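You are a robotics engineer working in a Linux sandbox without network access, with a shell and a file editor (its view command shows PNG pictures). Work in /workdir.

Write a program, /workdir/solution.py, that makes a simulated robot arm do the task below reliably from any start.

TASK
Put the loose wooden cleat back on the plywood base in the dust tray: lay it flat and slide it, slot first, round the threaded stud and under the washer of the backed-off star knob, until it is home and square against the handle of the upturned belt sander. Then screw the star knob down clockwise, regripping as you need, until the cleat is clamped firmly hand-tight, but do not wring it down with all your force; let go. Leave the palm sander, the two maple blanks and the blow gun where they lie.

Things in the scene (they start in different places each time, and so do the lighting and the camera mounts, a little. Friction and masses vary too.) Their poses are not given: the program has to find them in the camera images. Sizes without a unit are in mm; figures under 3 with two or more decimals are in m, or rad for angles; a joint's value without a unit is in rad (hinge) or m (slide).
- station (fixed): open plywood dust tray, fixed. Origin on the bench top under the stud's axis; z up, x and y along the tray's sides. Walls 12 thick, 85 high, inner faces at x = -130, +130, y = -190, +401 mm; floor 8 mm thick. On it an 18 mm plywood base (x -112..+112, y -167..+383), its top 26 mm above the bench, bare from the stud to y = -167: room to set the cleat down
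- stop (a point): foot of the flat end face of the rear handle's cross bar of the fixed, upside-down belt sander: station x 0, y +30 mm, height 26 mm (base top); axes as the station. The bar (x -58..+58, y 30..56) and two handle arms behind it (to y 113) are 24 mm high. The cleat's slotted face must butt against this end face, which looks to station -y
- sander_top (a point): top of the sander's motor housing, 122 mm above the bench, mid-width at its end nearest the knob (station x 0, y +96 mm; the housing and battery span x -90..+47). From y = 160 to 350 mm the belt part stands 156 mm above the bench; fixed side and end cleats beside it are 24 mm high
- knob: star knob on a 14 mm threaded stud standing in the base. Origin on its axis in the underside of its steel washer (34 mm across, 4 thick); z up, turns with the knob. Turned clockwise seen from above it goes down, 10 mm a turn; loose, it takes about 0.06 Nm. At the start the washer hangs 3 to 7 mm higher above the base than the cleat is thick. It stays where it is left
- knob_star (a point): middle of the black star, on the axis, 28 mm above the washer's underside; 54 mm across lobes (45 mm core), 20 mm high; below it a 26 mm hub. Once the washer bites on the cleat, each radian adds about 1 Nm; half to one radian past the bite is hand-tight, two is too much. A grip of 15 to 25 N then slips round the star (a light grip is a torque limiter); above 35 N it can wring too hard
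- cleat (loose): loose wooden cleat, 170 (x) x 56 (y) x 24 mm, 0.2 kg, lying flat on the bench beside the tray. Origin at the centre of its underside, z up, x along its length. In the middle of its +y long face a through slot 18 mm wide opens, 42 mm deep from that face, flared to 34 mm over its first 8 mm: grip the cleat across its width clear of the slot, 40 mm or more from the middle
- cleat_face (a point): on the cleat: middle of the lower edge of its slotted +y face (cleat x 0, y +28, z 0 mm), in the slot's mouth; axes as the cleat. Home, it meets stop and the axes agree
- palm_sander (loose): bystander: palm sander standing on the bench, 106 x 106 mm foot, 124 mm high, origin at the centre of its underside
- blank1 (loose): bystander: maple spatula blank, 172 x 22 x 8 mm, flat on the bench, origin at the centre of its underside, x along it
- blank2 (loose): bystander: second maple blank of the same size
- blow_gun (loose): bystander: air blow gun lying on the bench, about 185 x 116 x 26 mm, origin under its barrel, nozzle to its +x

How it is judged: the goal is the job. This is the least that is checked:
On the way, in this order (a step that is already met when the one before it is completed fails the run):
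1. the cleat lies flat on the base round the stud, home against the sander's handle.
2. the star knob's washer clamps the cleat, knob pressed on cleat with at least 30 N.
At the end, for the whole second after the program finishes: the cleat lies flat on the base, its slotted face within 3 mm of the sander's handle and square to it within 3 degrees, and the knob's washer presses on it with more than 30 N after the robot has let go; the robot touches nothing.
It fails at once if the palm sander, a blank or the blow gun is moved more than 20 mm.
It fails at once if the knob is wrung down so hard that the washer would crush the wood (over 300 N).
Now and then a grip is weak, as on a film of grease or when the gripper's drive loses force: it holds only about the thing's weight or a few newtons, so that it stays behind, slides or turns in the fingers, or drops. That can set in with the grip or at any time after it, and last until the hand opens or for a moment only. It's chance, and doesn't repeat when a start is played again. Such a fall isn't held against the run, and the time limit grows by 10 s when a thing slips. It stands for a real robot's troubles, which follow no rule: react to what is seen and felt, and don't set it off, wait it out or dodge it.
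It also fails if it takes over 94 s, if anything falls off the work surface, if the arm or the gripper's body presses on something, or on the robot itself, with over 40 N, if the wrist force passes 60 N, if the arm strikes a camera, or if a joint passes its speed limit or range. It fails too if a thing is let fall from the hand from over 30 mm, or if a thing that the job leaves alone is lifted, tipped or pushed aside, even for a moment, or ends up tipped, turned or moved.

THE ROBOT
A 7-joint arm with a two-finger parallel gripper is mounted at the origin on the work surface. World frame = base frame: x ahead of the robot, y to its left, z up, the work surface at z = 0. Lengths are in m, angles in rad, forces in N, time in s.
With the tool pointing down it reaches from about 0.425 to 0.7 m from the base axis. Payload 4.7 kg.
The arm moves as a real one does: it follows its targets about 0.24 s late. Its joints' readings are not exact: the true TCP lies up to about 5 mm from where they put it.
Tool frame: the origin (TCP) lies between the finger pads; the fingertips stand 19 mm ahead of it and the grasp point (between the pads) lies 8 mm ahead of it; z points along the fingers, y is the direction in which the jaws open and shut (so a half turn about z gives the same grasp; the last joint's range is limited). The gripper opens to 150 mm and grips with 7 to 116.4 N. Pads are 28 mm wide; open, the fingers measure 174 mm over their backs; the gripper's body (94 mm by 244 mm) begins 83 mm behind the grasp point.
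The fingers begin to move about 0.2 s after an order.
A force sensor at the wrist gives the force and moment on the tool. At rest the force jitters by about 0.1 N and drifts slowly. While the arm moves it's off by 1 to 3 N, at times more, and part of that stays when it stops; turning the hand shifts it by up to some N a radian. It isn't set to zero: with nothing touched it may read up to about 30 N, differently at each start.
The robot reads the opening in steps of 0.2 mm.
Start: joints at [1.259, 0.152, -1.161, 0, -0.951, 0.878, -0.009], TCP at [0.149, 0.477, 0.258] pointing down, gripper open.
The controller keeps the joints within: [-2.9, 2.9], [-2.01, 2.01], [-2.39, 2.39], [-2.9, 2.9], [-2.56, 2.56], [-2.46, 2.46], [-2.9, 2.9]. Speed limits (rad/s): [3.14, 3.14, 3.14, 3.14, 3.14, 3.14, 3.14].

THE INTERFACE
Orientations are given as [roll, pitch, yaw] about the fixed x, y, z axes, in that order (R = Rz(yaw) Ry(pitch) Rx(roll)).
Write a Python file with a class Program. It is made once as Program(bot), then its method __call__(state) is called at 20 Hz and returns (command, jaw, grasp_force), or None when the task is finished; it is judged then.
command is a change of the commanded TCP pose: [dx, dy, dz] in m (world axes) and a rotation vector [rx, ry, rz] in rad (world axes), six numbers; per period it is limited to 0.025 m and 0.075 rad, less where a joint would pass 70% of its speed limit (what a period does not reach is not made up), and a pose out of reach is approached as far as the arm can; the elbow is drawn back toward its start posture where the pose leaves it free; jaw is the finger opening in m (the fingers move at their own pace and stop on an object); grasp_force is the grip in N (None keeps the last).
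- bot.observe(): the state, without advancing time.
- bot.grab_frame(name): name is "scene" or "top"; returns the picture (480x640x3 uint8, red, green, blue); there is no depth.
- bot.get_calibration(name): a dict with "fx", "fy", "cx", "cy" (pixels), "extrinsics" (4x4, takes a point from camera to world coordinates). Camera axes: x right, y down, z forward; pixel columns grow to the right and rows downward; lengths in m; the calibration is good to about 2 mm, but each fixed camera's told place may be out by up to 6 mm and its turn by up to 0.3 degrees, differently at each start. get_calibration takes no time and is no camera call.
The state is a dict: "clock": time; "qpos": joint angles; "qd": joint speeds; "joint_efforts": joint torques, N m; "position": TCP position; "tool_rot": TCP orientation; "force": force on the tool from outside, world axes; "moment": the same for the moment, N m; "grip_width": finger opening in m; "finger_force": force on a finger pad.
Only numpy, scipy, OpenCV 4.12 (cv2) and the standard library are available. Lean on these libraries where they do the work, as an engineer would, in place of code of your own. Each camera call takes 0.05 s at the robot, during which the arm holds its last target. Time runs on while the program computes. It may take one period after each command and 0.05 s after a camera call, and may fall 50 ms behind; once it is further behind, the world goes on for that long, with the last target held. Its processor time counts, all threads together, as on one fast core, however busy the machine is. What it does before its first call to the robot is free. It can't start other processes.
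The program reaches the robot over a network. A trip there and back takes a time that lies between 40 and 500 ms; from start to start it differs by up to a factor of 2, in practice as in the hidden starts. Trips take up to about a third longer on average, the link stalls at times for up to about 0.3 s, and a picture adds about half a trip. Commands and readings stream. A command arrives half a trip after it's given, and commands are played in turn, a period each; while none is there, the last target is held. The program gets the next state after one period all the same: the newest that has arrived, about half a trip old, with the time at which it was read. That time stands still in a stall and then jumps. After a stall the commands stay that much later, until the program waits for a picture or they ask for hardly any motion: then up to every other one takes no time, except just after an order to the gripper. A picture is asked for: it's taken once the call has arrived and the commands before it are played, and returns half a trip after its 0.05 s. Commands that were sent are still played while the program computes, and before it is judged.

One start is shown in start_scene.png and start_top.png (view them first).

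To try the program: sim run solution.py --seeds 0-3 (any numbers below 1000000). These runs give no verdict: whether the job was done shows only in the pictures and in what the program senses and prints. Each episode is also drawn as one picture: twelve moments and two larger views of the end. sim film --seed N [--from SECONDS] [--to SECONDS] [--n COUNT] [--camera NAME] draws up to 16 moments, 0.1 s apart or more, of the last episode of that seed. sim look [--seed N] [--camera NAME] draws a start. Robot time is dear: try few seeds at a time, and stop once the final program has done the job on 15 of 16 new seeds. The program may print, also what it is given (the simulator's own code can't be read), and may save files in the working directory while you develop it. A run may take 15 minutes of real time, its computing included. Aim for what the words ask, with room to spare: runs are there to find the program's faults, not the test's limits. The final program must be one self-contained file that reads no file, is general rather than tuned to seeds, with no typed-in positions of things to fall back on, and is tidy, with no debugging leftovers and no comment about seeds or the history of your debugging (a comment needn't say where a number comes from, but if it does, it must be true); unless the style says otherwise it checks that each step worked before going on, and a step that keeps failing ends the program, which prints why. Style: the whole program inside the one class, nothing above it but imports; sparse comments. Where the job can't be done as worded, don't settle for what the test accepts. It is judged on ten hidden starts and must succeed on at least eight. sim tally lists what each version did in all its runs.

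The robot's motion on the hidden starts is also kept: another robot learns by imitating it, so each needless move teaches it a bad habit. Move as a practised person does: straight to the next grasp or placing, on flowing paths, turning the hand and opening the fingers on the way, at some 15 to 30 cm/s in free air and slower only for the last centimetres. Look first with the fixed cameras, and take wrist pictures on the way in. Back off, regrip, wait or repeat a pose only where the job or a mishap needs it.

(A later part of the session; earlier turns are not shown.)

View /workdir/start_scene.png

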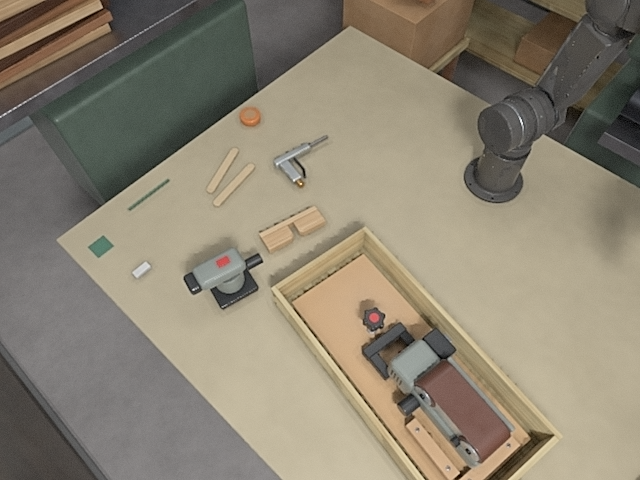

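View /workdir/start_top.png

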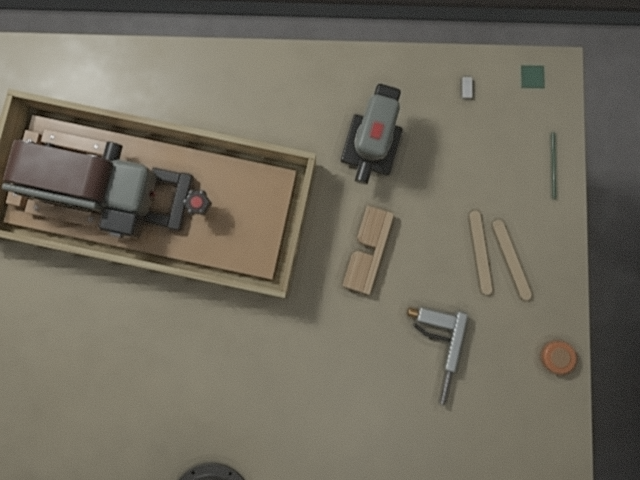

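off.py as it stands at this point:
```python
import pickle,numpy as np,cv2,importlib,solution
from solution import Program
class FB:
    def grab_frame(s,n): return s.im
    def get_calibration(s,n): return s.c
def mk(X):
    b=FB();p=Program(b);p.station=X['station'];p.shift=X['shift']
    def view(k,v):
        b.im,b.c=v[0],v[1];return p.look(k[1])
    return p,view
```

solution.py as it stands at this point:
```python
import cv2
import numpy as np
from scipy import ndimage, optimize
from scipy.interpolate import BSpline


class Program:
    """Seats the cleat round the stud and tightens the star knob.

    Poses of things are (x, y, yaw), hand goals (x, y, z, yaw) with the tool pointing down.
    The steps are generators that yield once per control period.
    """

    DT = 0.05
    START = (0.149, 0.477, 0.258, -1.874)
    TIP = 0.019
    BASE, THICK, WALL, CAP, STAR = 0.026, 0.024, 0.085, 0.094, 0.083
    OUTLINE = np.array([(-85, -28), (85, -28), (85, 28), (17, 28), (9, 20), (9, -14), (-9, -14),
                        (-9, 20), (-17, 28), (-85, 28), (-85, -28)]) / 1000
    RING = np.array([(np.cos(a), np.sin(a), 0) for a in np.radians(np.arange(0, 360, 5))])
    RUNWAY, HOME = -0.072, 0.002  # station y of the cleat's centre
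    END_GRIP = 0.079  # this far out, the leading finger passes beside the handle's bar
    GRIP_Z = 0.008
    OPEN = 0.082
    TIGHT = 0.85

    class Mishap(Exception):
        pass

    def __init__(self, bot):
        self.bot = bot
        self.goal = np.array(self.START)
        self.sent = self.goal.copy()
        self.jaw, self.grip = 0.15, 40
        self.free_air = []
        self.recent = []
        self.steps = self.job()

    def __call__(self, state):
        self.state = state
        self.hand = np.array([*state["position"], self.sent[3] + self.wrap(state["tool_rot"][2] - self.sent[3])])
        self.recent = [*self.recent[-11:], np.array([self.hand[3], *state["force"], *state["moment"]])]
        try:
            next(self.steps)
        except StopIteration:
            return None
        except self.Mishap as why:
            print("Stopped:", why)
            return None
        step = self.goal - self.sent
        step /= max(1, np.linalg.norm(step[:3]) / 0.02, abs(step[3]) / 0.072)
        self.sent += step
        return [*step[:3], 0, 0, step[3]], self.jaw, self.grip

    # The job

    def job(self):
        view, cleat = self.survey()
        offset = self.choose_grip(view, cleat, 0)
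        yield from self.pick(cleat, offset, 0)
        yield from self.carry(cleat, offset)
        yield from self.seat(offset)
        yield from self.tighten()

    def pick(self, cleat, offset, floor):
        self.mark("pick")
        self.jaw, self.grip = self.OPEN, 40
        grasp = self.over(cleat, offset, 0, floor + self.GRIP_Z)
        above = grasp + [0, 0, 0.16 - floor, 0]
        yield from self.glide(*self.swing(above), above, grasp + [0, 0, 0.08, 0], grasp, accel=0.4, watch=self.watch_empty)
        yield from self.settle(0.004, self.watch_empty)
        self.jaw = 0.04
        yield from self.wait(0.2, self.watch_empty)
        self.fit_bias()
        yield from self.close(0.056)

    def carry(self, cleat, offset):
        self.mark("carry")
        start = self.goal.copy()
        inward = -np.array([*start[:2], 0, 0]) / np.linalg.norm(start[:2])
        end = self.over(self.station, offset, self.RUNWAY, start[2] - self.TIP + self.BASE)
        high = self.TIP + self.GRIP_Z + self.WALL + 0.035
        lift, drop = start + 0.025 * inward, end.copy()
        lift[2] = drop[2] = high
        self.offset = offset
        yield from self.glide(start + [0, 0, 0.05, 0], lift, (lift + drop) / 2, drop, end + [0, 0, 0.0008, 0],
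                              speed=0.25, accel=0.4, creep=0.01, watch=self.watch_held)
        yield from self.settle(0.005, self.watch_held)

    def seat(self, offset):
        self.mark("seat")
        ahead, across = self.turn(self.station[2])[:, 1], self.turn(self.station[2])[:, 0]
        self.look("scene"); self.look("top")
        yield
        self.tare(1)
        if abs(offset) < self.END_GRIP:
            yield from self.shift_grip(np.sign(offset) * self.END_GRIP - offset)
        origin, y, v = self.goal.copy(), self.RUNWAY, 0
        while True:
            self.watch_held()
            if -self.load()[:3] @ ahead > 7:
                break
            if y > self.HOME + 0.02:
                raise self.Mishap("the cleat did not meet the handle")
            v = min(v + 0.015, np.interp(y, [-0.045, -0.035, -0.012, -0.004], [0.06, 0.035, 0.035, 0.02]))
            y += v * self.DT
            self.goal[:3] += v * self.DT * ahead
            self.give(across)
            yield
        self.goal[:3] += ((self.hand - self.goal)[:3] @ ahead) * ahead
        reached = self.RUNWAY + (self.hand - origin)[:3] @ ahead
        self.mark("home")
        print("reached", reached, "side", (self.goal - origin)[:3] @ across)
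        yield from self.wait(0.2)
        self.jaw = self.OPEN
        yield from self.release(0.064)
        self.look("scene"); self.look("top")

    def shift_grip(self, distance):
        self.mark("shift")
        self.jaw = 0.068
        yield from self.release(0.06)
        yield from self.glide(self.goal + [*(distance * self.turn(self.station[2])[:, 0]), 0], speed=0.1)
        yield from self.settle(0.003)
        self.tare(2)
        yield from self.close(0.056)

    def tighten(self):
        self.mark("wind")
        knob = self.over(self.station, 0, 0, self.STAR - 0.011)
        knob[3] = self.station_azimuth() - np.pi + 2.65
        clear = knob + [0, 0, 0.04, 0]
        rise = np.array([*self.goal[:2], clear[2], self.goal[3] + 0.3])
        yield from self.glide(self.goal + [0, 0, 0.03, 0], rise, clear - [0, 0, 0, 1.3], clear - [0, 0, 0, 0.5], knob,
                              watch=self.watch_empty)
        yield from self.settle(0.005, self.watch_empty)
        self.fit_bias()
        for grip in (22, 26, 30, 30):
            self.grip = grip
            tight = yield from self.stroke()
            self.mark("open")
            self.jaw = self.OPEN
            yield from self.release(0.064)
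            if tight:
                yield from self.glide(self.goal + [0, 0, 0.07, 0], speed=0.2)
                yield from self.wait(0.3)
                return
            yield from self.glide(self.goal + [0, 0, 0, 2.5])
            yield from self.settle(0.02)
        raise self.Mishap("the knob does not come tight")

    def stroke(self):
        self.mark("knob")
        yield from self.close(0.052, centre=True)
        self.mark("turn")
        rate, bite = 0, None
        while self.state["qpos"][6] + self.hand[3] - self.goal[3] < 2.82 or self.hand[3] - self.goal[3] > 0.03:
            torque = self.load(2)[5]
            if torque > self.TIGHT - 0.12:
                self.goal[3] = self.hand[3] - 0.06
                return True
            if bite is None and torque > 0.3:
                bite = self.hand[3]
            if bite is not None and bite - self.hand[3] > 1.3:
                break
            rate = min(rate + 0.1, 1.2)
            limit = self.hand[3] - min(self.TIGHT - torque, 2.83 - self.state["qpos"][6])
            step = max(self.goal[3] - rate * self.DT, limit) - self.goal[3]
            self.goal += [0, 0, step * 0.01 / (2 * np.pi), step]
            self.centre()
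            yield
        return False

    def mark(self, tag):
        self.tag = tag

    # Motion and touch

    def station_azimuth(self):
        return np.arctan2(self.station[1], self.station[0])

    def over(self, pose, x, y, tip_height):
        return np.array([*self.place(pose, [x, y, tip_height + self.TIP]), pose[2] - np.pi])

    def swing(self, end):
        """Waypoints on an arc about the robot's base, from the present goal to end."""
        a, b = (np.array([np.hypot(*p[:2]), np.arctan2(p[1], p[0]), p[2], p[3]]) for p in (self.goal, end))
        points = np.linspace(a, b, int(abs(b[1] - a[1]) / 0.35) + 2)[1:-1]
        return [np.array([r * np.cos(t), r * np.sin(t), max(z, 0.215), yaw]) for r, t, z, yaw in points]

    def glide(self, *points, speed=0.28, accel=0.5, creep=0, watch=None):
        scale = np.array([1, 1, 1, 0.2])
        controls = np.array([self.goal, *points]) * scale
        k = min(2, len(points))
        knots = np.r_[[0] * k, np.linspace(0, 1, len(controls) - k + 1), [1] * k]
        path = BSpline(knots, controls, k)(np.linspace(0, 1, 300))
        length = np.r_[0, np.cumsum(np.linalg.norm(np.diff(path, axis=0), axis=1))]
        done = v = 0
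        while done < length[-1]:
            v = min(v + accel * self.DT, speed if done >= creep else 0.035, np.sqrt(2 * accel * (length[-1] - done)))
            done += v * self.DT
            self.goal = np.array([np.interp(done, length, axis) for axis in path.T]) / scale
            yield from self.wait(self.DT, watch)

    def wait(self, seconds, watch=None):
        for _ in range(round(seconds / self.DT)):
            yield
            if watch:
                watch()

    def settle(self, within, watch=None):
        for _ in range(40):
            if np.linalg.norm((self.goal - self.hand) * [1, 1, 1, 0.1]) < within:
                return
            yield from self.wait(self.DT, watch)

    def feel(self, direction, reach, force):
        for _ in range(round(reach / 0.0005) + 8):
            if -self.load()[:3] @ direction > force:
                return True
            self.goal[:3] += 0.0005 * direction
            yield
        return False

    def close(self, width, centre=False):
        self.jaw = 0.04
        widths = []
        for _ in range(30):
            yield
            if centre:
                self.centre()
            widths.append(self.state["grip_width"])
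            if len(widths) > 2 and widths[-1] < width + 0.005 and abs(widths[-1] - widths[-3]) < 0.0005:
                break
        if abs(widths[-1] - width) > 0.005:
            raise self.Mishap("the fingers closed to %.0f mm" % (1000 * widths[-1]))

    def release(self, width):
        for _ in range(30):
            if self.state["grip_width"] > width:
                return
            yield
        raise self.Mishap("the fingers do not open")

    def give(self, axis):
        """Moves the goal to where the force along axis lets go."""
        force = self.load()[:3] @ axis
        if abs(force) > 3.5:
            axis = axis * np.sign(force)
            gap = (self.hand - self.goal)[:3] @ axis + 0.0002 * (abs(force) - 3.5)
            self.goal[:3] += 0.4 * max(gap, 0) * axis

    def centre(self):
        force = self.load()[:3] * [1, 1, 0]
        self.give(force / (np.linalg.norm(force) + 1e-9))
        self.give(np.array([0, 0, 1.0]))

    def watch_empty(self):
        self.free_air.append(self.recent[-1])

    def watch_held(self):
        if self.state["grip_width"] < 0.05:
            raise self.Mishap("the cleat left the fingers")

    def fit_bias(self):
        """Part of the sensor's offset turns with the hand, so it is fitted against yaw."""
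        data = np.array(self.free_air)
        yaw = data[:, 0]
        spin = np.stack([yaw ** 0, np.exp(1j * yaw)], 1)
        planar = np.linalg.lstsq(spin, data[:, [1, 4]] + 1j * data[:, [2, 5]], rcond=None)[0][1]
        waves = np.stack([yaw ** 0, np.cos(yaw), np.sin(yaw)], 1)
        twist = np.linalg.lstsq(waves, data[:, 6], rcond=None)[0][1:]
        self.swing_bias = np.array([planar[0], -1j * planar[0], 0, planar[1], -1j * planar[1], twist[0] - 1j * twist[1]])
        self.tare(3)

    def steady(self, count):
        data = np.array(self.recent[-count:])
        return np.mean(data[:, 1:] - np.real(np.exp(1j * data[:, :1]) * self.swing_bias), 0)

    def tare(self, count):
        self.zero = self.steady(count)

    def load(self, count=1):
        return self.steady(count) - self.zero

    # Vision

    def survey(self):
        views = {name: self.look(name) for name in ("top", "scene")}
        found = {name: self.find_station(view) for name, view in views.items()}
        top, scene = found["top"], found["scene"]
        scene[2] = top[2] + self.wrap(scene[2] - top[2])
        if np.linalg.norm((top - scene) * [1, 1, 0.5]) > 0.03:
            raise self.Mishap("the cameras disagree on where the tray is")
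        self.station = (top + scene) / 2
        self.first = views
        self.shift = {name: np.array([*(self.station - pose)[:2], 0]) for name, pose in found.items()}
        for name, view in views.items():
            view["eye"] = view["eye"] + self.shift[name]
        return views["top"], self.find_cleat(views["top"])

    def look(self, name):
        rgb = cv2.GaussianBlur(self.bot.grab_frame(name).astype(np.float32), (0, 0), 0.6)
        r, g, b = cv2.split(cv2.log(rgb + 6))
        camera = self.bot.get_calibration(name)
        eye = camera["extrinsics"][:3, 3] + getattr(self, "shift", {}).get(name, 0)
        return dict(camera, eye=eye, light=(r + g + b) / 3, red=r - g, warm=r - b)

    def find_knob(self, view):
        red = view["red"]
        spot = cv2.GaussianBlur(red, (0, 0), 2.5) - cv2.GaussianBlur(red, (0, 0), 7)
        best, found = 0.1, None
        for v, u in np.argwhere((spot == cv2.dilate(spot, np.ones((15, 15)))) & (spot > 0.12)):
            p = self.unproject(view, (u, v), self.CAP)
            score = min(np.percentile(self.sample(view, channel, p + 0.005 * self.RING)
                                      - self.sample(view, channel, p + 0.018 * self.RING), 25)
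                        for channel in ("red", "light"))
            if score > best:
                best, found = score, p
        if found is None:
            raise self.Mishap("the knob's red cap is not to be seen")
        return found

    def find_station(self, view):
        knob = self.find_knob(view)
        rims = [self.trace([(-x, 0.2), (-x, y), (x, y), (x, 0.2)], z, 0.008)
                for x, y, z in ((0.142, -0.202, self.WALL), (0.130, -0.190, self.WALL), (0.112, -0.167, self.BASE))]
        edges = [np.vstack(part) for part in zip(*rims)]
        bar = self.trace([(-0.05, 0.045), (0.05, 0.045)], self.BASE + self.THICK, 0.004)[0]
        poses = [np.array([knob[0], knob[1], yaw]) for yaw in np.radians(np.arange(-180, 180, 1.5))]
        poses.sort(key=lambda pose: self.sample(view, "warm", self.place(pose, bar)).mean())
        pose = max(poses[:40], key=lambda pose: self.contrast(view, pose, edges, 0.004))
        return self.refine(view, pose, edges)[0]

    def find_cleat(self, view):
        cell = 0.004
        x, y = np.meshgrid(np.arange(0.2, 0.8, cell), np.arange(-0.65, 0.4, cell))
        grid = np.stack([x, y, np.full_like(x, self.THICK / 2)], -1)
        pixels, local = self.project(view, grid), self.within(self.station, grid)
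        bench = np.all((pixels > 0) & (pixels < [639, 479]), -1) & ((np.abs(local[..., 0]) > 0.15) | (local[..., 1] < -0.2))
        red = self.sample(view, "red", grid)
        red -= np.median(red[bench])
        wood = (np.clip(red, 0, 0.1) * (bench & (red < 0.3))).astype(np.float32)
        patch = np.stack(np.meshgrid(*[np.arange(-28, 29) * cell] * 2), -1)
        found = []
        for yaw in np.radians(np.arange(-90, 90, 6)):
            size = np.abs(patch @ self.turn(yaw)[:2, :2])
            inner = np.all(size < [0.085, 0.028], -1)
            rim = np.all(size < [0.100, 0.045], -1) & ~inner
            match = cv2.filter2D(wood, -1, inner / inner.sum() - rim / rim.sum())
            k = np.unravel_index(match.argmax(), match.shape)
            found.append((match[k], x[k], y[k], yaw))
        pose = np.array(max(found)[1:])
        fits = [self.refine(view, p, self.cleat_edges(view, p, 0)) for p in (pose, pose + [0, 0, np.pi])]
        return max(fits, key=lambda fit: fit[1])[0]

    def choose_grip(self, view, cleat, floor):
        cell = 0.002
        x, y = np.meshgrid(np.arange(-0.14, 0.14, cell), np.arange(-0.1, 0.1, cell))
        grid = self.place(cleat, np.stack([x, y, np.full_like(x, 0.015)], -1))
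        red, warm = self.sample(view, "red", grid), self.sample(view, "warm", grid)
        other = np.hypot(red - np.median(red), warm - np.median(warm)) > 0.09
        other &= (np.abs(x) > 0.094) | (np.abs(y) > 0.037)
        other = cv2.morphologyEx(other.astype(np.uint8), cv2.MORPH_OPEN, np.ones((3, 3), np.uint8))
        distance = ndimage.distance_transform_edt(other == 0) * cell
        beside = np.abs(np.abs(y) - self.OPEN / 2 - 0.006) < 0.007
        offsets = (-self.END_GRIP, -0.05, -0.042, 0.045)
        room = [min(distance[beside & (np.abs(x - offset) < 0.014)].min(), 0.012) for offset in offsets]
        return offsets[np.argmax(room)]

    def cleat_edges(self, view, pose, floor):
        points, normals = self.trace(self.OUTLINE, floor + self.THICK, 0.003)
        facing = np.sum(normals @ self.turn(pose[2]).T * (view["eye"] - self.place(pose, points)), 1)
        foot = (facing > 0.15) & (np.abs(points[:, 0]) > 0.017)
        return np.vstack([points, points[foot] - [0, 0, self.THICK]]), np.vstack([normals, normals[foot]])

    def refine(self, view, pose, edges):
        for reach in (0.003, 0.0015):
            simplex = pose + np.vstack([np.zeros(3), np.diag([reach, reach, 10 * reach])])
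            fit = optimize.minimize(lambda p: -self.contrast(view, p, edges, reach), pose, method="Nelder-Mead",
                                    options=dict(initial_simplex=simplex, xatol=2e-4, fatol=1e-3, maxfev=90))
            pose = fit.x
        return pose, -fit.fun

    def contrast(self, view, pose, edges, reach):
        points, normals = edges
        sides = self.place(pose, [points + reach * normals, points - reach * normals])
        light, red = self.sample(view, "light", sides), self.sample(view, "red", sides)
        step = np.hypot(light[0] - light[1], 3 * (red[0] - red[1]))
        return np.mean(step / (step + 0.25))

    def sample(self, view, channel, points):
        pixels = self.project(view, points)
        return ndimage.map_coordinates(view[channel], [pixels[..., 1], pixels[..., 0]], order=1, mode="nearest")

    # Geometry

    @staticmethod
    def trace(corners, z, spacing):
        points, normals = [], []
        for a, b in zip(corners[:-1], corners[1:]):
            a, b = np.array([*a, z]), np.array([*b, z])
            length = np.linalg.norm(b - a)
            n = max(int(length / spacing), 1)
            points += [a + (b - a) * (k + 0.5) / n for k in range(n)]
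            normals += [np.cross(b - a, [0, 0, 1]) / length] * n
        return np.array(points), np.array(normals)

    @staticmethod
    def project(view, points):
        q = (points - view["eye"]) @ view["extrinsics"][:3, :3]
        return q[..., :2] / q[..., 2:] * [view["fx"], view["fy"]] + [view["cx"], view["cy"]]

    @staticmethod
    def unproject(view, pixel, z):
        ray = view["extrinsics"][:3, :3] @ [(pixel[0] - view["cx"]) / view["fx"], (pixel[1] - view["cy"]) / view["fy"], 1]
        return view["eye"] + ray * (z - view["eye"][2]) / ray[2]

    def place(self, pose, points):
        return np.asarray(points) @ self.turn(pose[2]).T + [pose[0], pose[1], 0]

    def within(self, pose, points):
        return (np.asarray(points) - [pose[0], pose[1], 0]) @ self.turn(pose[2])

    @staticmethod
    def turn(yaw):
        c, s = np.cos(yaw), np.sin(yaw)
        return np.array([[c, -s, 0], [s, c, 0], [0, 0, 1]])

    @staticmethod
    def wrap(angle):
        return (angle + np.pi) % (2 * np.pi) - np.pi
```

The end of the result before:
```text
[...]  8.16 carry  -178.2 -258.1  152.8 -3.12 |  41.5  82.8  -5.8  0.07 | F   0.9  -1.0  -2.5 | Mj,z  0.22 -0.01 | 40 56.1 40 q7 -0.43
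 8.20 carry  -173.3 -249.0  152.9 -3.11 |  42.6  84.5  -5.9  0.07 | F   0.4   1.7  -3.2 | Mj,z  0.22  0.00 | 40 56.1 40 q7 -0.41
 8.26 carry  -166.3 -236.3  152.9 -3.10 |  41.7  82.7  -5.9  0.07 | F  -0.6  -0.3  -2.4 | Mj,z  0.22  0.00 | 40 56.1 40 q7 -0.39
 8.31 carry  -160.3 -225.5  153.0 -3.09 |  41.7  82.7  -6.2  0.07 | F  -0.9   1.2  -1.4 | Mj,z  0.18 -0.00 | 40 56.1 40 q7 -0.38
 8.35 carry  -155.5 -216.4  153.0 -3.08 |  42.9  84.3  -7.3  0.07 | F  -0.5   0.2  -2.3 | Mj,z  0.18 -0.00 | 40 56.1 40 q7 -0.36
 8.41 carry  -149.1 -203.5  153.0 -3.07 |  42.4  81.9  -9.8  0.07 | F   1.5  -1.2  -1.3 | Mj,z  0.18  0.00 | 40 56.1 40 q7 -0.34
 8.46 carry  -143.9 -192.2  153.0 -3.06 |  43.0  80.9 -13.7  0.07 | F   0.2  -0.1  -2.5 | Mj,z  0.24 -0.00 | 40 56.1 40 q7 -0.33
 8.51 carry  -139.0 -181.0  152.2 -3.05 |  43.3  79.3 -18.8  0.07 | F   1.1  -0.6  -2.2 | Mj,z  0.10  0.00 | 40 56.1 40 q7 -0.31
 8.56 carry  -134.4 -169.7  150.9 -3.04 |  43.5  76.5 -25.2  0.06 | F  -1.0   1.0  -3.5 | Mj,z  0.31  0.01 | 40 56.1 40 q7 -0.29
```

```bash
cd /workdir; python3 - <<'E'
s=open('solution.py').read()
vis=s[s.index('    # Vision'):]
head='''import cv2
import numpy as np
from scipy import ndimage, optimize
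from scipy.interpolate import BSpline


class Program:
    """Seats the cleat round the stud and screws the star knob down on it.

    Poses of things are (x, y, yaw); hand poses are (x, y, z, yaw) with the tool pointing down.
    The steps are generators that yield once per control period.
    """

    DT = 0.05
    START = (0.149, 0.477, 0.258, -1.874)
    TIP = 0.019
    BASE, THICK, WALL, STAR, CAP = 0.026, 0.024, 0.085, 0.083, 0.094
    OUTLINE = np.array([(-85, -28), (85, -28), (85, 28), (17, 28), (9, 20), (9, -14), (-9, -14),
                        (-9, 20), (-17, 28), (-85, 28), (-85, -28)]) / 1000
    RING = np.array([(np.cos(a), np.sin(a), 0) for a in np.radians(np.arange(0, 360, 5))])
    UP = np.array([0, 0, 1.0, 0])
    RUNWAY, WASHER, HOME = -0.098, -0.048, 0.002  # station y of the cleat's centre
    END_GRIP = 0.079  # this far out, the leading finger passes beside the handle's bar
    GRIP_Z = 0.008
    CLEAT_GRIP = 36
    OPEN = 0.09
    WIND = 2.65
    TIGHT = 0.85

    class Mishap(Exception):
        pass

    def __init__(self, bot):
        self.bot = bot
        self.goal = np.array(self.START)
        self.sent = self.goal.copy()
        self.jaw, self.grip = 0.15, self.CLEAT_GRIP
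        self.shift = {"top": 0, "scene": 0}
        self.recent, self.free_air = [], []
        self.steps = self.job()

    def __call__(self, state):
        self.read(state)
        self.recent = [*self.recent[-9:], np.array([self.hand[3], *state["force"], *state["moment"]])]
        try:
            next(self.steps)
        except StopIteration:
            return None
        except self.Mishap as why:
            print("Stopped:", why)
            return None
        step = self.goal - self.sent
        step /= max(1, np.linalg.norm(step[:3]) / 0.018, abs(step[3]) / 0.072)
        self.sent += step
        return [*step[:3], 0, 0, step[3]], self.jaw, self.grip

    def read(self, state):
        self.state = state
        self.hand = np.array([*state["position"], self.sent[3] + self.wrap(state["tool_rot"][2] - self.sent[3])])

    # The job

    def job(self):
        view = self.survey()
        for attempt in range(4):
            if attempt:
                yield from self.stand_clear()
                view = self.look("top")
            cleat, floor = self.find_cleat(view)
            offset, opening = self.choose_grip(view, cleat, floor)
            try:
                yield from self.pick(cleat, floor, offset, opening)
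                yield from self.carry(floor, offset)
                knob = yield from self.seat(offset)
                break
            except self.Mishap as why:
                print("Mishap:", why)
                yield from self.let_go()
        else:
            raise self.Mishap("the cleat could not be seated")
        yield from self.tighten(knob)

    def pick(self, cleat, floor, offset, opening):
        self.mark("pick")
        self.jaw, self.grip = opening, self.CLEAT_GRIP
        self.held = np.array([offset, 0, -np.pi])
        grasp = self.holding(cleat, floor)
        short = np.array([*(self.goal - grasp)[:2], 0, 0])
        short /= np.linalg.norm(short)
        above = grasp + (0.16 - floor) * self.UP + 0.016 * short
        yield from self.glide(*self.swing(above), above, grasp + 0.08 * self.UP + 0.006 * short, grasp,
                              accel=0.45, watch=self.watch_empty)
        yield from self.settle(0.005, self.watch_empty)
        self.jaw = 0.04
        yield from self.wait(0.2, self.watch_empty)
        self.fit_bias()
        yield from self.close(0.056)

    def carry(self, floor, offset):
        self.mark("carry")
        start = self.goal.copy()
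        end = self.holding(self.on_runway(self.RUNWAY), self.BASE + (0.005 if abs(offset) == self.END_GRIP else 0.001))
        if floor:
            back = min(end @ self.ahead - start @ self.ahead, 0) * self.ahead
            yield from self.glide(start + 0.001 * self.UP + back, end, speed=0.08, watch=self.watch_held)
            return
        # Drawing the cleat in as it rises keeps its far end off whatever stands behind it.
        lift = start - 0.025 * np.array([*start[:2], 0, 0]) / np.linalg.norm(start[:2])
        drop = end - 0.03 * self.ahead
        lift[2] = drop[2] = start[2] + self.WALL + 0.03

        def watch():
            self.watch_held()
            if self.hand[2] > start[2] + 0.03 and self.outside_tray():
                if self.lever(offset) < 2 * abs(offset) - 0.1 - 0.2 * abs(self.hand[3] - start[3]):
                    raise self.Mishap("the cleat has turned in the fingers")

        try:
            yield from self.glide(start + 0.05 * self.UP, lift, (lift + drop) / 2, drop, end,
                                  speed=0.25, accel=0.4, creep=0.01, watch=watch)
        except self.Mishap:
            if self.state["grip_width"] > 0.05:
                yield from self.lay_down(start if self.outside_tray() else end)
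            raise

    def lay_down(self, spot):
        """Lowers a slipped cleat in a light grip, in which it pivots flat."""
        self.mark("lay")
        self.goal = self.hand.copy()
        above = np.array([*spot[:2], max(self.hand[2], spot[2]), spot[3]])
        yield from self.glide(above, speed=0.15)
        self.grip = 15
        yield from self.glide(spot, speed=0.08)
        yield from self.settle(0.004)

    def let_go(self):
        self.mark("letgo")
        self.goal = self.hand.copy()
        self.jaw = 0.075
        yield from self.release()

    def stand_clear(self):
        self.mark("clear")
        bearing = np.arctan2(self.station[1], self.station[0]) + 0.6
        away = np.array([0.52 * np.cos(bearing), 0.52 * np.sin(bearing), 0.24, bearing - np.pi])
        yield from self.glide(self.goal + 0.06 * self.UP, [*self.goal[:2], 0.24, self.goal[3]], away, creep=0.01)
        yield from self.settle(0.03)

    def seat(self, offset):
        """Slides the cleat home and returns the hand pose for the knob, as corrected by the touch on the handle."""
        side = np.sign(offset)
        if abs(offset) < self.END_GRIP:
            yield from self.shift_grip(side * self.END_GRIP - offset)
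        for _ in range(3):
            yield from self.sight_held()
            short = yield from self.slide()
            if short < 0.005:
                knob = self.holding(self.on_runway(self.HOME), 0)
                miss = (self.hand - knob) @ self.ahead + self.held[1]
                self.jaw = self.OPEN
                yield from self.release()
                if self.is_home():
                    return np.array([*self.station[:2], self.STAR + 0.008, 0]) + miss * self.ahead
                yield from self.close(0.056)
            print("The cleat is not home, %.0f mm short by touch" % (1000 * short))
            self.mark("back")
            yield from self.glide(self.goal + (self.RUNWAY + 0.01 - self.HOME + short) * self.ahead, speed=0.08)
            if short >= 0.005:
                finger_on_bar = short < 0.018
                yield from self.shift_grip(side * 0.006 * finger_on_bar)
        raise self.Mishap("the cleat does not go home")

    def sight_held(self):
        self.mark("sight")
        for _ in range(30):
            if self.hand[2] - self.goal[2] < 0.006 and np.linalg.norm((self.hand - self.goal)[:2]) < 0.012:
                break
            self.goal += 0.0007 * self.ahead * (self.hand[2] - self.goal[2] > 0.006)
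            yield from self.wait(self.DT, self.watch_held)
        self.tare(3)
        cleat = self.sight(max(self.hand[2] - self.TIP - self.GRIP_Z, self.BASE))
        if cleat is None:
            raise self.Mishap("the cleat does not lie in the hand as it should")
        old = self.held
        self.held = np.array([*self.within(cleat, self.hand[:3])[:2], self.hand[3] - cleat[2]])
        print("held", (self.held - old) * [1e3, 1e3, 57.3])

    def slide(self):
        """Slides until the cleat is stopped and returns how far short of home that is."""
        self.mark("slide")
        home = self.holding(self.on_runway(self.HOME), self.BASE + 0.001)
        y = first = self.HOME + (self.goal - home) @ self.ahead
        askew = self.goal - home - (y - self.HOME) * self.ahead
        hover, askew[2], v = askew[2], 0, 0.02
        # The joints' friction makes the hand dip as it sets off, so the cleat comes down only before the washer.
        stations = [first, (2 * first + self.WASHER) / 3, self.WASHER - 0.004]
        for _ in range(120):
            reached = self.HOME + (self.hand - home) @ self.ahead
            if reached > self.HOME + 0.006 or (reached > self.WASHER - 0.01 and -self.load()[:3] @ self.ahead[:3] > 6):
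                break
            v = min(v + 0.012, np.interp(y, [-0.045, -0.03, -0.01, 0], [0.06, 0.04, 0.04, 0.02]))
            y += v * self.DT
            self.goal += v * self.DT * self.ahead - 0.25 * askew
            self.goal[2] = home[2] + np.interp(y, stations, [hover, 0.003, 0])
            askew *= 0.75
            self.give(self.turn(self.station[2])[:, 0])
            yield from self.wait(self.DT, self.watch_grip)
        self.mark("home")
        self.goal += ((self.hand - self.goal) @ self.ahead - 0.001) * self.ahead
        yield from self.wait(0.1)
        print("short", 1000 * (self.HOME - reached))
        return self.HOME - reached

    def is_home(self):
        cleat = self.sight(self.BASE)
        if cleat is None:
            raise self.Mishap("the cleat is not to be seen by the handle")
        gap = self.HOME - self.within(self.station, [*cleat[:2], 0])[1]
        print("gap", gap * 1000, np.degrees(cleat[2] - self.station[2]))
        return gap < 0.0018 and abs(cleat[2] - self.station[2]) < np.radians(2)

    def shift_grip(self, distance):
        self.mark("shift")
        yield from self.settle(0.008)
        self.jaw = 0.072
        yield from self.release()
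        self.goal[2] = self.BASE + self.GRIP_Z + self.TIP
        yield from self.glide(self.goal + [*(distance * self.turn(self.station[2])[:, 0]), 0], speed=0.1)
        yield from self.settle(0.006)
        self.held[0] += distance
        yield from self.close(0.056)

    def tighten(self, knob):
        self.mark("wind")
        # Wound back this far, the wrist can run the knob down in one stroke.
        knob[3] = np.arctan2(knob[1], knob[0]) - np.pi + self.WIND
        clear = knob + 0.04 * self.UP
        rise = np.array([*self.goal[:2], clear[2], self.goal[3] + 0.3])
        yield from self.glide(self.goal + 0.03 * self.UP, rise, clear - [0, 0, 0, 1.3], clear - [0, 0, 0, 0.5], knob,
                              watch=self.watch_empty)
        yield from self.settle(0.008, self.watch_empty)
        for grip in (22, 25, 28, 30, 30):
            self.grip, self.jaw = grip, 0.04
            yield from self.wait(0.2, self.watch_empty)
            self.fit_bias()
            torque = yield from self.stroke()
            self.mark("open")
            self.jaw = self.OPEN
            yield from self.release()
            print("torque", torque)
            if torque > self.TIGHT - 0.2:
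                yield from self.glide(self.goal + 0.07 * self.UP, speed=0.2)
                yield from self.settle(0.015)
                return
            print("Regripping the knob at %.2f Nm" % torque)
            yaw = min(knob[3], self.goal[3] + 2) if torque > 0.3 else knob[3]
            yield from self.glide([*knob[:2], knob[2] - 0.003, yaw], watch=self.watch_empty)
            yield from self.settle(0.008, self.watch_empty)
        raise self.Mishap("the knob does not come tight")

    def stroke(self):
        """Turns the knob until it is tight, slips or the wrist runs out; returns the highest torque felt."""
        self.mark("knob")
        yield from self.close(0.052, self.centre)
        self.mark("turn")
        rate, peak, bite = 0, 0, None
        for _ in range(200):
            torque, room = self.load(3)[5], 2.83 - self.state["qpos"][6]
            peak = max(peak, torque)
            if bite is None and torque > 0.3:
                bite = self.hand[3]
            slipping = self.state["finger_force"] < 0.4 * self.grip or (bite is not None and bite - self.hand[3] > 1.2)
            if torque > self.TIGHT - 0.15 or room < 0.05 or slipping:
                break
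            # At 1 Nm a radian, never leading by more than the missing torque ends the turn at TIGHT in spite of the lag.
            limit = self.hand[3] - min(self.TIGHT - self.load()[5], room)
            rate = min(rate + 0.15, 1.3)
            step = max(-rate * self.DT, limit - self.goal[3])
            self.goal += [0, 0, step * 0.01 / (2 * np.pi), step]
            self.centre()
            yield
        self.goal[3] = max(self.goal[3], self.hand[3] - 0.08)
        return peak

    def mark(self, tag):
        self.tag = tag

    # Motion

    def on_runway(self, y):
        return np.array([*self.place(self.station, [0, y, 0])[:2], self.station[2]])

    def holding(self, cleat, floor):
        """The hand pose at which the held cleat has the given pose and height."""
        return np.array([*self.place(cleat, [*self.held[:2], floor + self.GRIP_Z + self.TIP]), cleat[2] + self.held[2]])

    def outside_tray(self):
        return self.within(self.station, self.hand[:3])[1] < -0.19

    def swing(self, end):
        """Waypoints on an arc about the robot's base, high enough to clear the belt sander."""
        a, b = (np.array([np.hypot(*p[:2]), np.arctan2(p[1], p[0]), p[2], p[3]]) for p in (self.goal, end))
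        points = np.linspace(a, b, int(abs(b[1] - a[1]) / 0.35) + 2)[1:-1]
        return [np.array([r * np.cos(t), r * np.sin(t), max(z, 0.215), yaw]) for r, t, z, yaw in points]

    def glide(self, *points, speed=0.28, accel=0.5, creep=0, watch=None):
        scale = np.array([1, 1, 1, 0.2])
        controls = np.array([self.goal, *points]) * scale
        k = min(2, len(points))
        knots = np.r_[[0] * k, np.linspace(0, 1, len(controls) - k + 1), [1] * k]
        path = BSpline(knots, controls, k)(np.linspace(0, 1, 300))
        length = np.r_[0, np.cumsum(np.linalg.norm(np.diff(path, axis=0), axis=1))]
        done = v = 0
        while done < length[-1] - 1e-6:
            v = min(v + accel * self.DT, speed if done >= creep else 0.035, np.sqrt(2 * accel * (length[-1] - done)))
            done += v * self.DT
            self.goal = np.array([np.interp(done, length, axis) for axis in path.T]) / scale
            yield from self.wait(self.DT, watch)

    def wait(self, seconds, watch=None):
        for _ in range(round(seconds / self.DT)):
            yield
            if watch:
                watch()

    def settle(self, within, watch=None):
        for _ in range(30):
            if np.linalg.norm((self.goal - self.hand) * [1, 1, 1, 0.1]) < within:
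                return
            yield from self.wait(self.DT, watch)

    def close(self, width, watch=None):
        self.jaw = 0.04
        last = np.inf
        for _ in range(30):
            yield from self.wait(self.DT, watch)
            now = self.state["grip_width"]
            if now < width + 0.005 and abs(now - last) < 0.0005 and self.state["finger_force"] > 0.6 * self.grip:
                break
            last = now
        if abs(now - width) > 0.005:
            raise self.Mishap("the fingers closed to %.0f mm instead of %.0f" % (1000 * now, 1000 * width))

    def release(self):
        for _ in range(40):
            if self.state["grip_width"] > 0.06 and self.state["finger_force"] < 1:
                return
            yield
        print("The fingers are slow to open")

    # Touch

    def give(self, axis):
        """Moves the goal to where the force along axis lets go."""
        force = self.load()[:3] @ axis
        if abs(force) > 3.5:
            axis = axis * np.sign(force)
            gap = (self.hand - self.goal)[:3] @ axis + 0.0002 * (abs(force) - 3.5)
            self.goal[:3] += 0.4 * max(gap, 0) * axis

    def centre(self):
        force = self.load()[:3] * [1, 1, 0]
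        self.give(force / (np.linalg.norm(force) + 1e-9))
        self.give(self.UP[:3])

    def lever(self, offset):
        """The moment of the cleat's weight about the jaws' axis."""
        moment = self.load(6)[3:]
        return np.sign(offset) * moment @ self.turn(self.hand[3])[:, 1]

    def watch_empty(self):
        self.free_air.append(self.recent[-1])

    def watch_grip(self):
        if self.state["grip_width"] < 0.05:
            raise self.Mishap("the cleat has left the fingers")

    def watch_held(self):
        self.watch_grip()
        if np.linalg.norm(self.load(2)[:3]) > 16:
            raise self.Mishap("the cleat has run into something")

    def fit_bias(self):
        """Part of the sensor's offset turns with the hand, so it is fitted against yaw."""
        data = np.array(self.free_air)
        yaw = data[:, 0]
        spin = np.stack([yaw ** 0, np.exp(1j * yaw)], 1)
        force, moment = np.linalg.lstsq(spin, data[:, [1, 4]] + 1j * data[:, [2, 5]], rcond=None)[0][1]
        waves = np.stack([yaw ** 0, np.cos(yaw), np.sin(yaw)], 1)
        twist = np.linalg.lstsq(waves, data[:, 6], rcond=None)[0][1:] @ [1, -1j]
        self.turning_bias = np.array([force, -1j * force, 0, moment, -1j * moment, twist])
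        self.tare(3)

    def steady(self, count):
        data = np.array(self.recent[-count:])
        return np.mean(data[:, 1:] - np.real(np.exp(1j * data[:, :1]) * self.turning_bias), 0)

    def tare(self, count):
        self.zero = self.steady(count)

    def load(self, count=1):
        return self.steady(count) - self.zero

'''
vis=vis.replace('''        return views["top"], self.find_cleat(views["top"])''','''        return views["top"]''')
vis=vis.replace('getattr(self, "shift", {}).get(name, 0)','self.shift[name]').replace("return dict(camera, eye=eye,","return dict(camera, name=name, eye=eye,")
vis=vis.replace("        self.first = views\n","        self.ahead = np.array([*self.turn(self.station[2])[:, 1], 0])\n        self.first = views\n")
vis=vis.replace('''    def find_cleat(self, view):
        cell = 0.004''','''    def find_cleat(self, view):
        """The cleat's pose and the height of what it lies on."""
        cleat, floor = self.find_on_bench(view), 0
        if cleat is None:
            floor = self.BASE
            cleat = self.find_in_tray(view, self.on_runway(-0.08), floor, 0.09, np.arange(-180, 180, 4))
        if cleat is None:
            raise self.Mishap("the cleat is not to be seen lying flat on the bench or on the base")
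        cleat[2] = self.station[2] + self.wrap(cleat[2] - self.station[2])
        if abs(np.arctan2(cleat[1], cleat[0]) - cleat[2]) > 2.7:
            raise self.Mishap("the cleat is turned further than the wrist can turn it back")
        return cleat, floor

    def find_on_bench(self, view):
        cell = 0.004''')
vis=vis.replace('''        pose = np.array(max(found)[1:])
        fits = [self.refine(view, p, self.cleat_edges(view, p, 0)) for p in (pose, pose + [0, 0, np.pi])]
        return max(fits, key=lambda fit: fit[1])[0]
''','''        match, *pose = max(found)
        self.dbg = match
        if match < 0.045:
            return None
        fits = [self.refine(view, p, self.cleat_edges(view, p, 0)) for p in pose + np.array([[0, 0, 0], [0, 0, np.pi]])]
        return max(fits, key=lambda fit: fit[1])[0]

    def sight(self, floor):
        """The pose of the cleat in or by the hand, as the scene camera sees it."""
        view = self.look("scene")
        self.read(self.bot.observe())
        yaw = self.hand[3] - self.held[2]
        guess = [*self.place([*self.hand[:2], yaw], [*-self.held[:2], 0])[:2], yaw]
        return self.find_in_tray(view, guess, floor, 0.014, np.arange(-6, 7, 2))

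    def find_in_tray(self, view, guess, floor, span, turns):
        """Wood on wood: looks for the cleat's outline among the edges that the first picture did not have."""
        cell, top = 0.002, floor + self.THICK
        n = round(span / cell)
        x, y = np.meshgrid(np.arange(-n - 55, n + 56) * cell, np.arange(-n - 25, n + 26) * cell)
        plane = np.stack([x, y, np.full_like(x, top)], -1)
        outline = self.trace(self.OUTLINE, top, 0.004)
        best, found = 0, None
        for turn in np.radians(turns):
            pose = guess + np.array([0, 0, turn])
            grid = self.place(pose, plane)
            fresh = np.maximum(self.wood_edges(view, grid) - self.wood_edges(self.first[view["name"]], grid), 0)
            points, normals = self.cleat_edges(view, pose, floor, outline)
            eye = self.within(pose, view["eye"])
            cells = np.rint((eye + (points - eye) * (top - eye[2]) / (points[:, 2:] - eye[2]))[:, :2] / cell).astype(int)
            score = np.mean([fresh[int(abs(normal[0]) > 0.8), j + 25:j + 26 + 2 * n, i + 55:i + 56 + 2 * n]
                             for (i, j), normal in zip(cells, normals)], 0)
            j, i = np.unravel_index(score.argmax(), score.shape)
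            if score[j, i] > best:
                best, found = score[j, i], np.array([*self.place(pose, [(i - n) * cell, (j - n) * cell, 0])[:2], pose[2]])
        self.dbg = best
        print("fresh %.3f" % best)
        if best < 0.1:
            return None
        points, normals = self.cleat_edges(view, found, floor)
        wood = self.sample(view, "red", self.place(found, [points + 0.004 * normals, points - 0.004 * normals]))
        wood = (wood.min(0) > 0.07) & (wood.max(0) < 0.4)
        return self.refine(view, found, (points[wood], normals[wood]), [0.0015])[0]

    def wood_edges(self, view, grid):
        light, red = self.sample(view, "light", grid), self.sample(view, "red", grid)
        wood = cv2.erode(((red > 0.07) & (red < 0.4)).astype(np.uint8), np.ones((3, 3)))
        return wood * self.saturate(2 * np.array(np.gradient(light)), 2 * np.array(np.gradient(red)))
''')
a=vis.index('    def choose_grip');b=vis.index('    def sample')
vis=vis[:a]+'''    def choose_grip(self, view, cleat, floor):
        """The first grip (place along the cleat, opening) with room round the fingers, or else the roomiest."""
        cell = 0.002
        x, y = np.meshgrid(np.arange(-0.14, 0.14, cell), np.arange(-0.1, 0.1, cell))
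        grid = self.place(cleat, np.stack([x, y, np.full_like(x, floor + 0.015)], -1))
        u, v = np.moveaxis(self.within(self.station, grid)[..., :2], -1, 0)
        if floor:
            blocked = (np.abs(u) > 0.13) | (v < -0.19) | (np.hypot(u, v) < 0.03) | ((np.abs(u) < 0.058) & (v > 0.03))
        else:
            red, warm = self.sample(view, "red", grid), self.sample(view, "warm", grid)
            strange = np.hypot(red - np.median(red), warm - np.median(warm)) > 0.09
            strange &= (np.abs(x) > 0.094) | (np.abs(y) > 0.037)
            blocked = ndimage.binary_opening(strange, np.ones((3, 3))) | ((np.abs(u) < 0.142) & (v > -0.202))
        distance = ndimage.distance_transform_edt(~blocked) * cell if blocked.any() else np.ones_like(x)
        grips = [(offset, opening) for offset in (-self.END_GRIP, -0.052, -0.042, 0.045) for opening in (self.OPEN, 0.078)]
        room = [min(distance[(np.abs(x - offset) < 0.014) & (np.abs(y) < opening / 2 + 0.012)].min(), 0.012)
                for offset, opening in grips]
        if max(room) < 0.003:
            raise self.Mishap("there is no room for the fingers beside the cleat")
        return grips[np.argmax(room)]

    def cleat_edges(self, view, pose, floor, outline=None):
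        """Points and normals along the top face's rim and along the foot of the sides that face the camera."""
        points, normals = outline or self.trace(self.OUTLINE, floor + self.THICK, 0.003)
        facing = np.sum(normals * (self.within(pose, view["eye"]) - points), 1)
        foot = (facing > 0.15) & (np.abs(points[:, 0]) > 0.017)
        return np.vstack([points, points[foot] - [0, 0, self.THICK]]), np.vstack([normals, normals[foot]])

    def refine(self, view, pose, edges, reaches=(0.003, 0.0015)):
        for reach in reaches:
            simplex = pose + np.vstack([np.zeros(3), np.diag([reach, reach, 10 * reach])])
            fit = optimize.minimize(lambda p: -self.contrast(view, p, edges, reach), pose, method="Nelder-Mead",
                                    options=dict(initial_simplex=simplex, xatol=2e-4, fatol=1e-3, maxfev=90))
            pose = fit.x
        return pose, -fit.fun

    def contrast(self, view, pose, edges, reach):
        points, normals = edges
        sides = self.place(pose, [points + reach * normals, points - reach * normals])
        light, red = self.sample(view, "light", sides), self.sample(view, "red", sides)
        return np.mean(self.saturate(light[0] - light[1], red[0] - red[1]))

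    @staticmethod
    def saturate(light, red):
        step = np.hypot(light, 3 * red)
        return step / (step + 0.25)

'''+vis[b:]
open('solution.py','w').write(head+vis)
E
cat > t8.py <<'E'
from off import *
import sys,time
np.set_printoptions(precision=1,suppress=True,linewidth=200)
for f in sys.argv[1:]:
    L,P,X=pickle.load(open(f,'rb'));p,view=mk(X);s=p.station
    p.first={n:view(('start',n),P[('start',n)]) for n in('top','scene')}
    for k,val in P.items():
        v=view(k,val);st=val[2];t=time.time()
        if k[1]=='top':
            if k[0][:3] in('end','sta'):
                p.find_on_bench(v);d=p.dbg
                r,fl=p.find_cleat(v);print(k,'bench %.3f'%d,fl,p.within(s,[*r[:2],0])[:2]*1e3,np.degrees(r[2]-s[2]).round(1),p.choose_grip(v,r,fl),'%.2fs'%(time.time()-t))
        elif k[0][:3] not in('end','sta'):
            yaw=s[2]+p.wrap(st['tool_rot'][2]+np.pi-s[2])
            o=.042 if (k[0][:4]=='seat' and '3541' in f) else .079
            c=np.array([*p.place([*st['position'][:2],yaw],[o,0,0])[:2],yaw])
            r=p.find_in_tray(v,c,.0265,.014,np.arange(-6,7,2));print(k,p.within(s,[*r[:2],0])[:2]*1e3,np.degrees(r[2]-s[2]).round(1),'%.2fs'%(time.time()-t))
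            print(' wrong place',p.find_in_tray(v,c+[0,-.075,0],.0265,.014,np.arange(-6,7,2)))
E
python3 t8.py data/r_18071367.pkl data/r_18073604.pkl data/r_18075444.pkl data/r_18073541.pkl
```

```text
('start', 'top') bench 0.063 0 [  10.9 -342.8] 24.1 (-0.079, 0.09) 0.65s
fresh 0.418
('seat2', 'scene') [ -0.1 -73.3] -1.0 0.04s
fresh 0.167
 wrong place [ 0.6 -0.1 -0.2]
fresh 0.344
('home4', 'scene') [  0.8 -23.3] -1.9 0.04s
fresh 0.161
 wrong place [ 0.6 -0.  -0.2]
fresh 0.404
('end7', 'top') bench 0.021 0.026 [  2.3 -23.3] -2.3 (0.045, 0.078) 1.98s
('start', 'top') bench 0.053 0 [-160.3 -423. ] -15.3 (-0.079, 0.09) 0.81s
fresh 0.458
('seat2', 'scene') [  2.5 -71.4] -3.6 0.05s
fresh 0.143
 wrong place [ 0.6 -0.   0.2]
fresh 0.393
('home4', 'scene') [  2.4 -25.6] -3.7 0.06s
fresh 0.146
 wrong place [0.6 0.  0.2]
fresh 0.472
('end7', 'top') bench 0.018 0.026 [  2.5 -25.4] -3.5 (0.045, 0.078) 2.48s
('start', 'top') bench 0.056 0 [  18.7 -365.2] -16.3 (-0.079, 0.09) 0.80s
fresh 0.427
('seat2', 'scene') [  3.3 -71.3] -2.7 0.06s
fresh 0.216
 wrong place [ 0.5 -0.1 -0.2]
fresh 0.380
('home4', 'scene') [ -2.1 -20.5] -2.0 0.05s
fresh 0.208
 wrong place [ 0.5 -0.  -0.2]
fresh 0.411
('end7', 'top') bench 0.020 0.026 [  1.5 -19.5] -2.3 (-0.079, 0.078) 2.21s
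('start', 'top') bench 0.054 0 [ -77.7 -391.8] -21.3 (-0.042, 0.09) 0.52s
fresh 0.396
('seat2', 'scene') [ -2.3 -71.7] -1.7 0.03s
fresh 0.158
 wrong place [ 0.5 -0.1  0.2]
fresh 0.389
('home4', 'scene') [-1.9  3.5] 0.2 0.03s
fresh 0.238
 wrong place [ 0.5 -0.   0. ]
fresh 0.445
Traceback (most recent call last):
  File "/workdir/t8.py", line 12, in <module>
    r,fl=p.find_cleat(v);print(k,'bench %.3f'%d,fl,p.within(s,[*r[:2],0])[:2]*1e3,np.degrees(r[2]-s[2]).round(1),p.choose_grip(v,r,fl),'%.2fs'%(time.time()-t))
         ~~~~~~~~~~~~^^^
  File "/workdir/solution.py", line 464, in find_cleat
    raise self.Mishap("the cleat is turned further than the wrist can turn it back")
solution.Program.Mishap: the cleat is turned further than the wrist can turn it back
```

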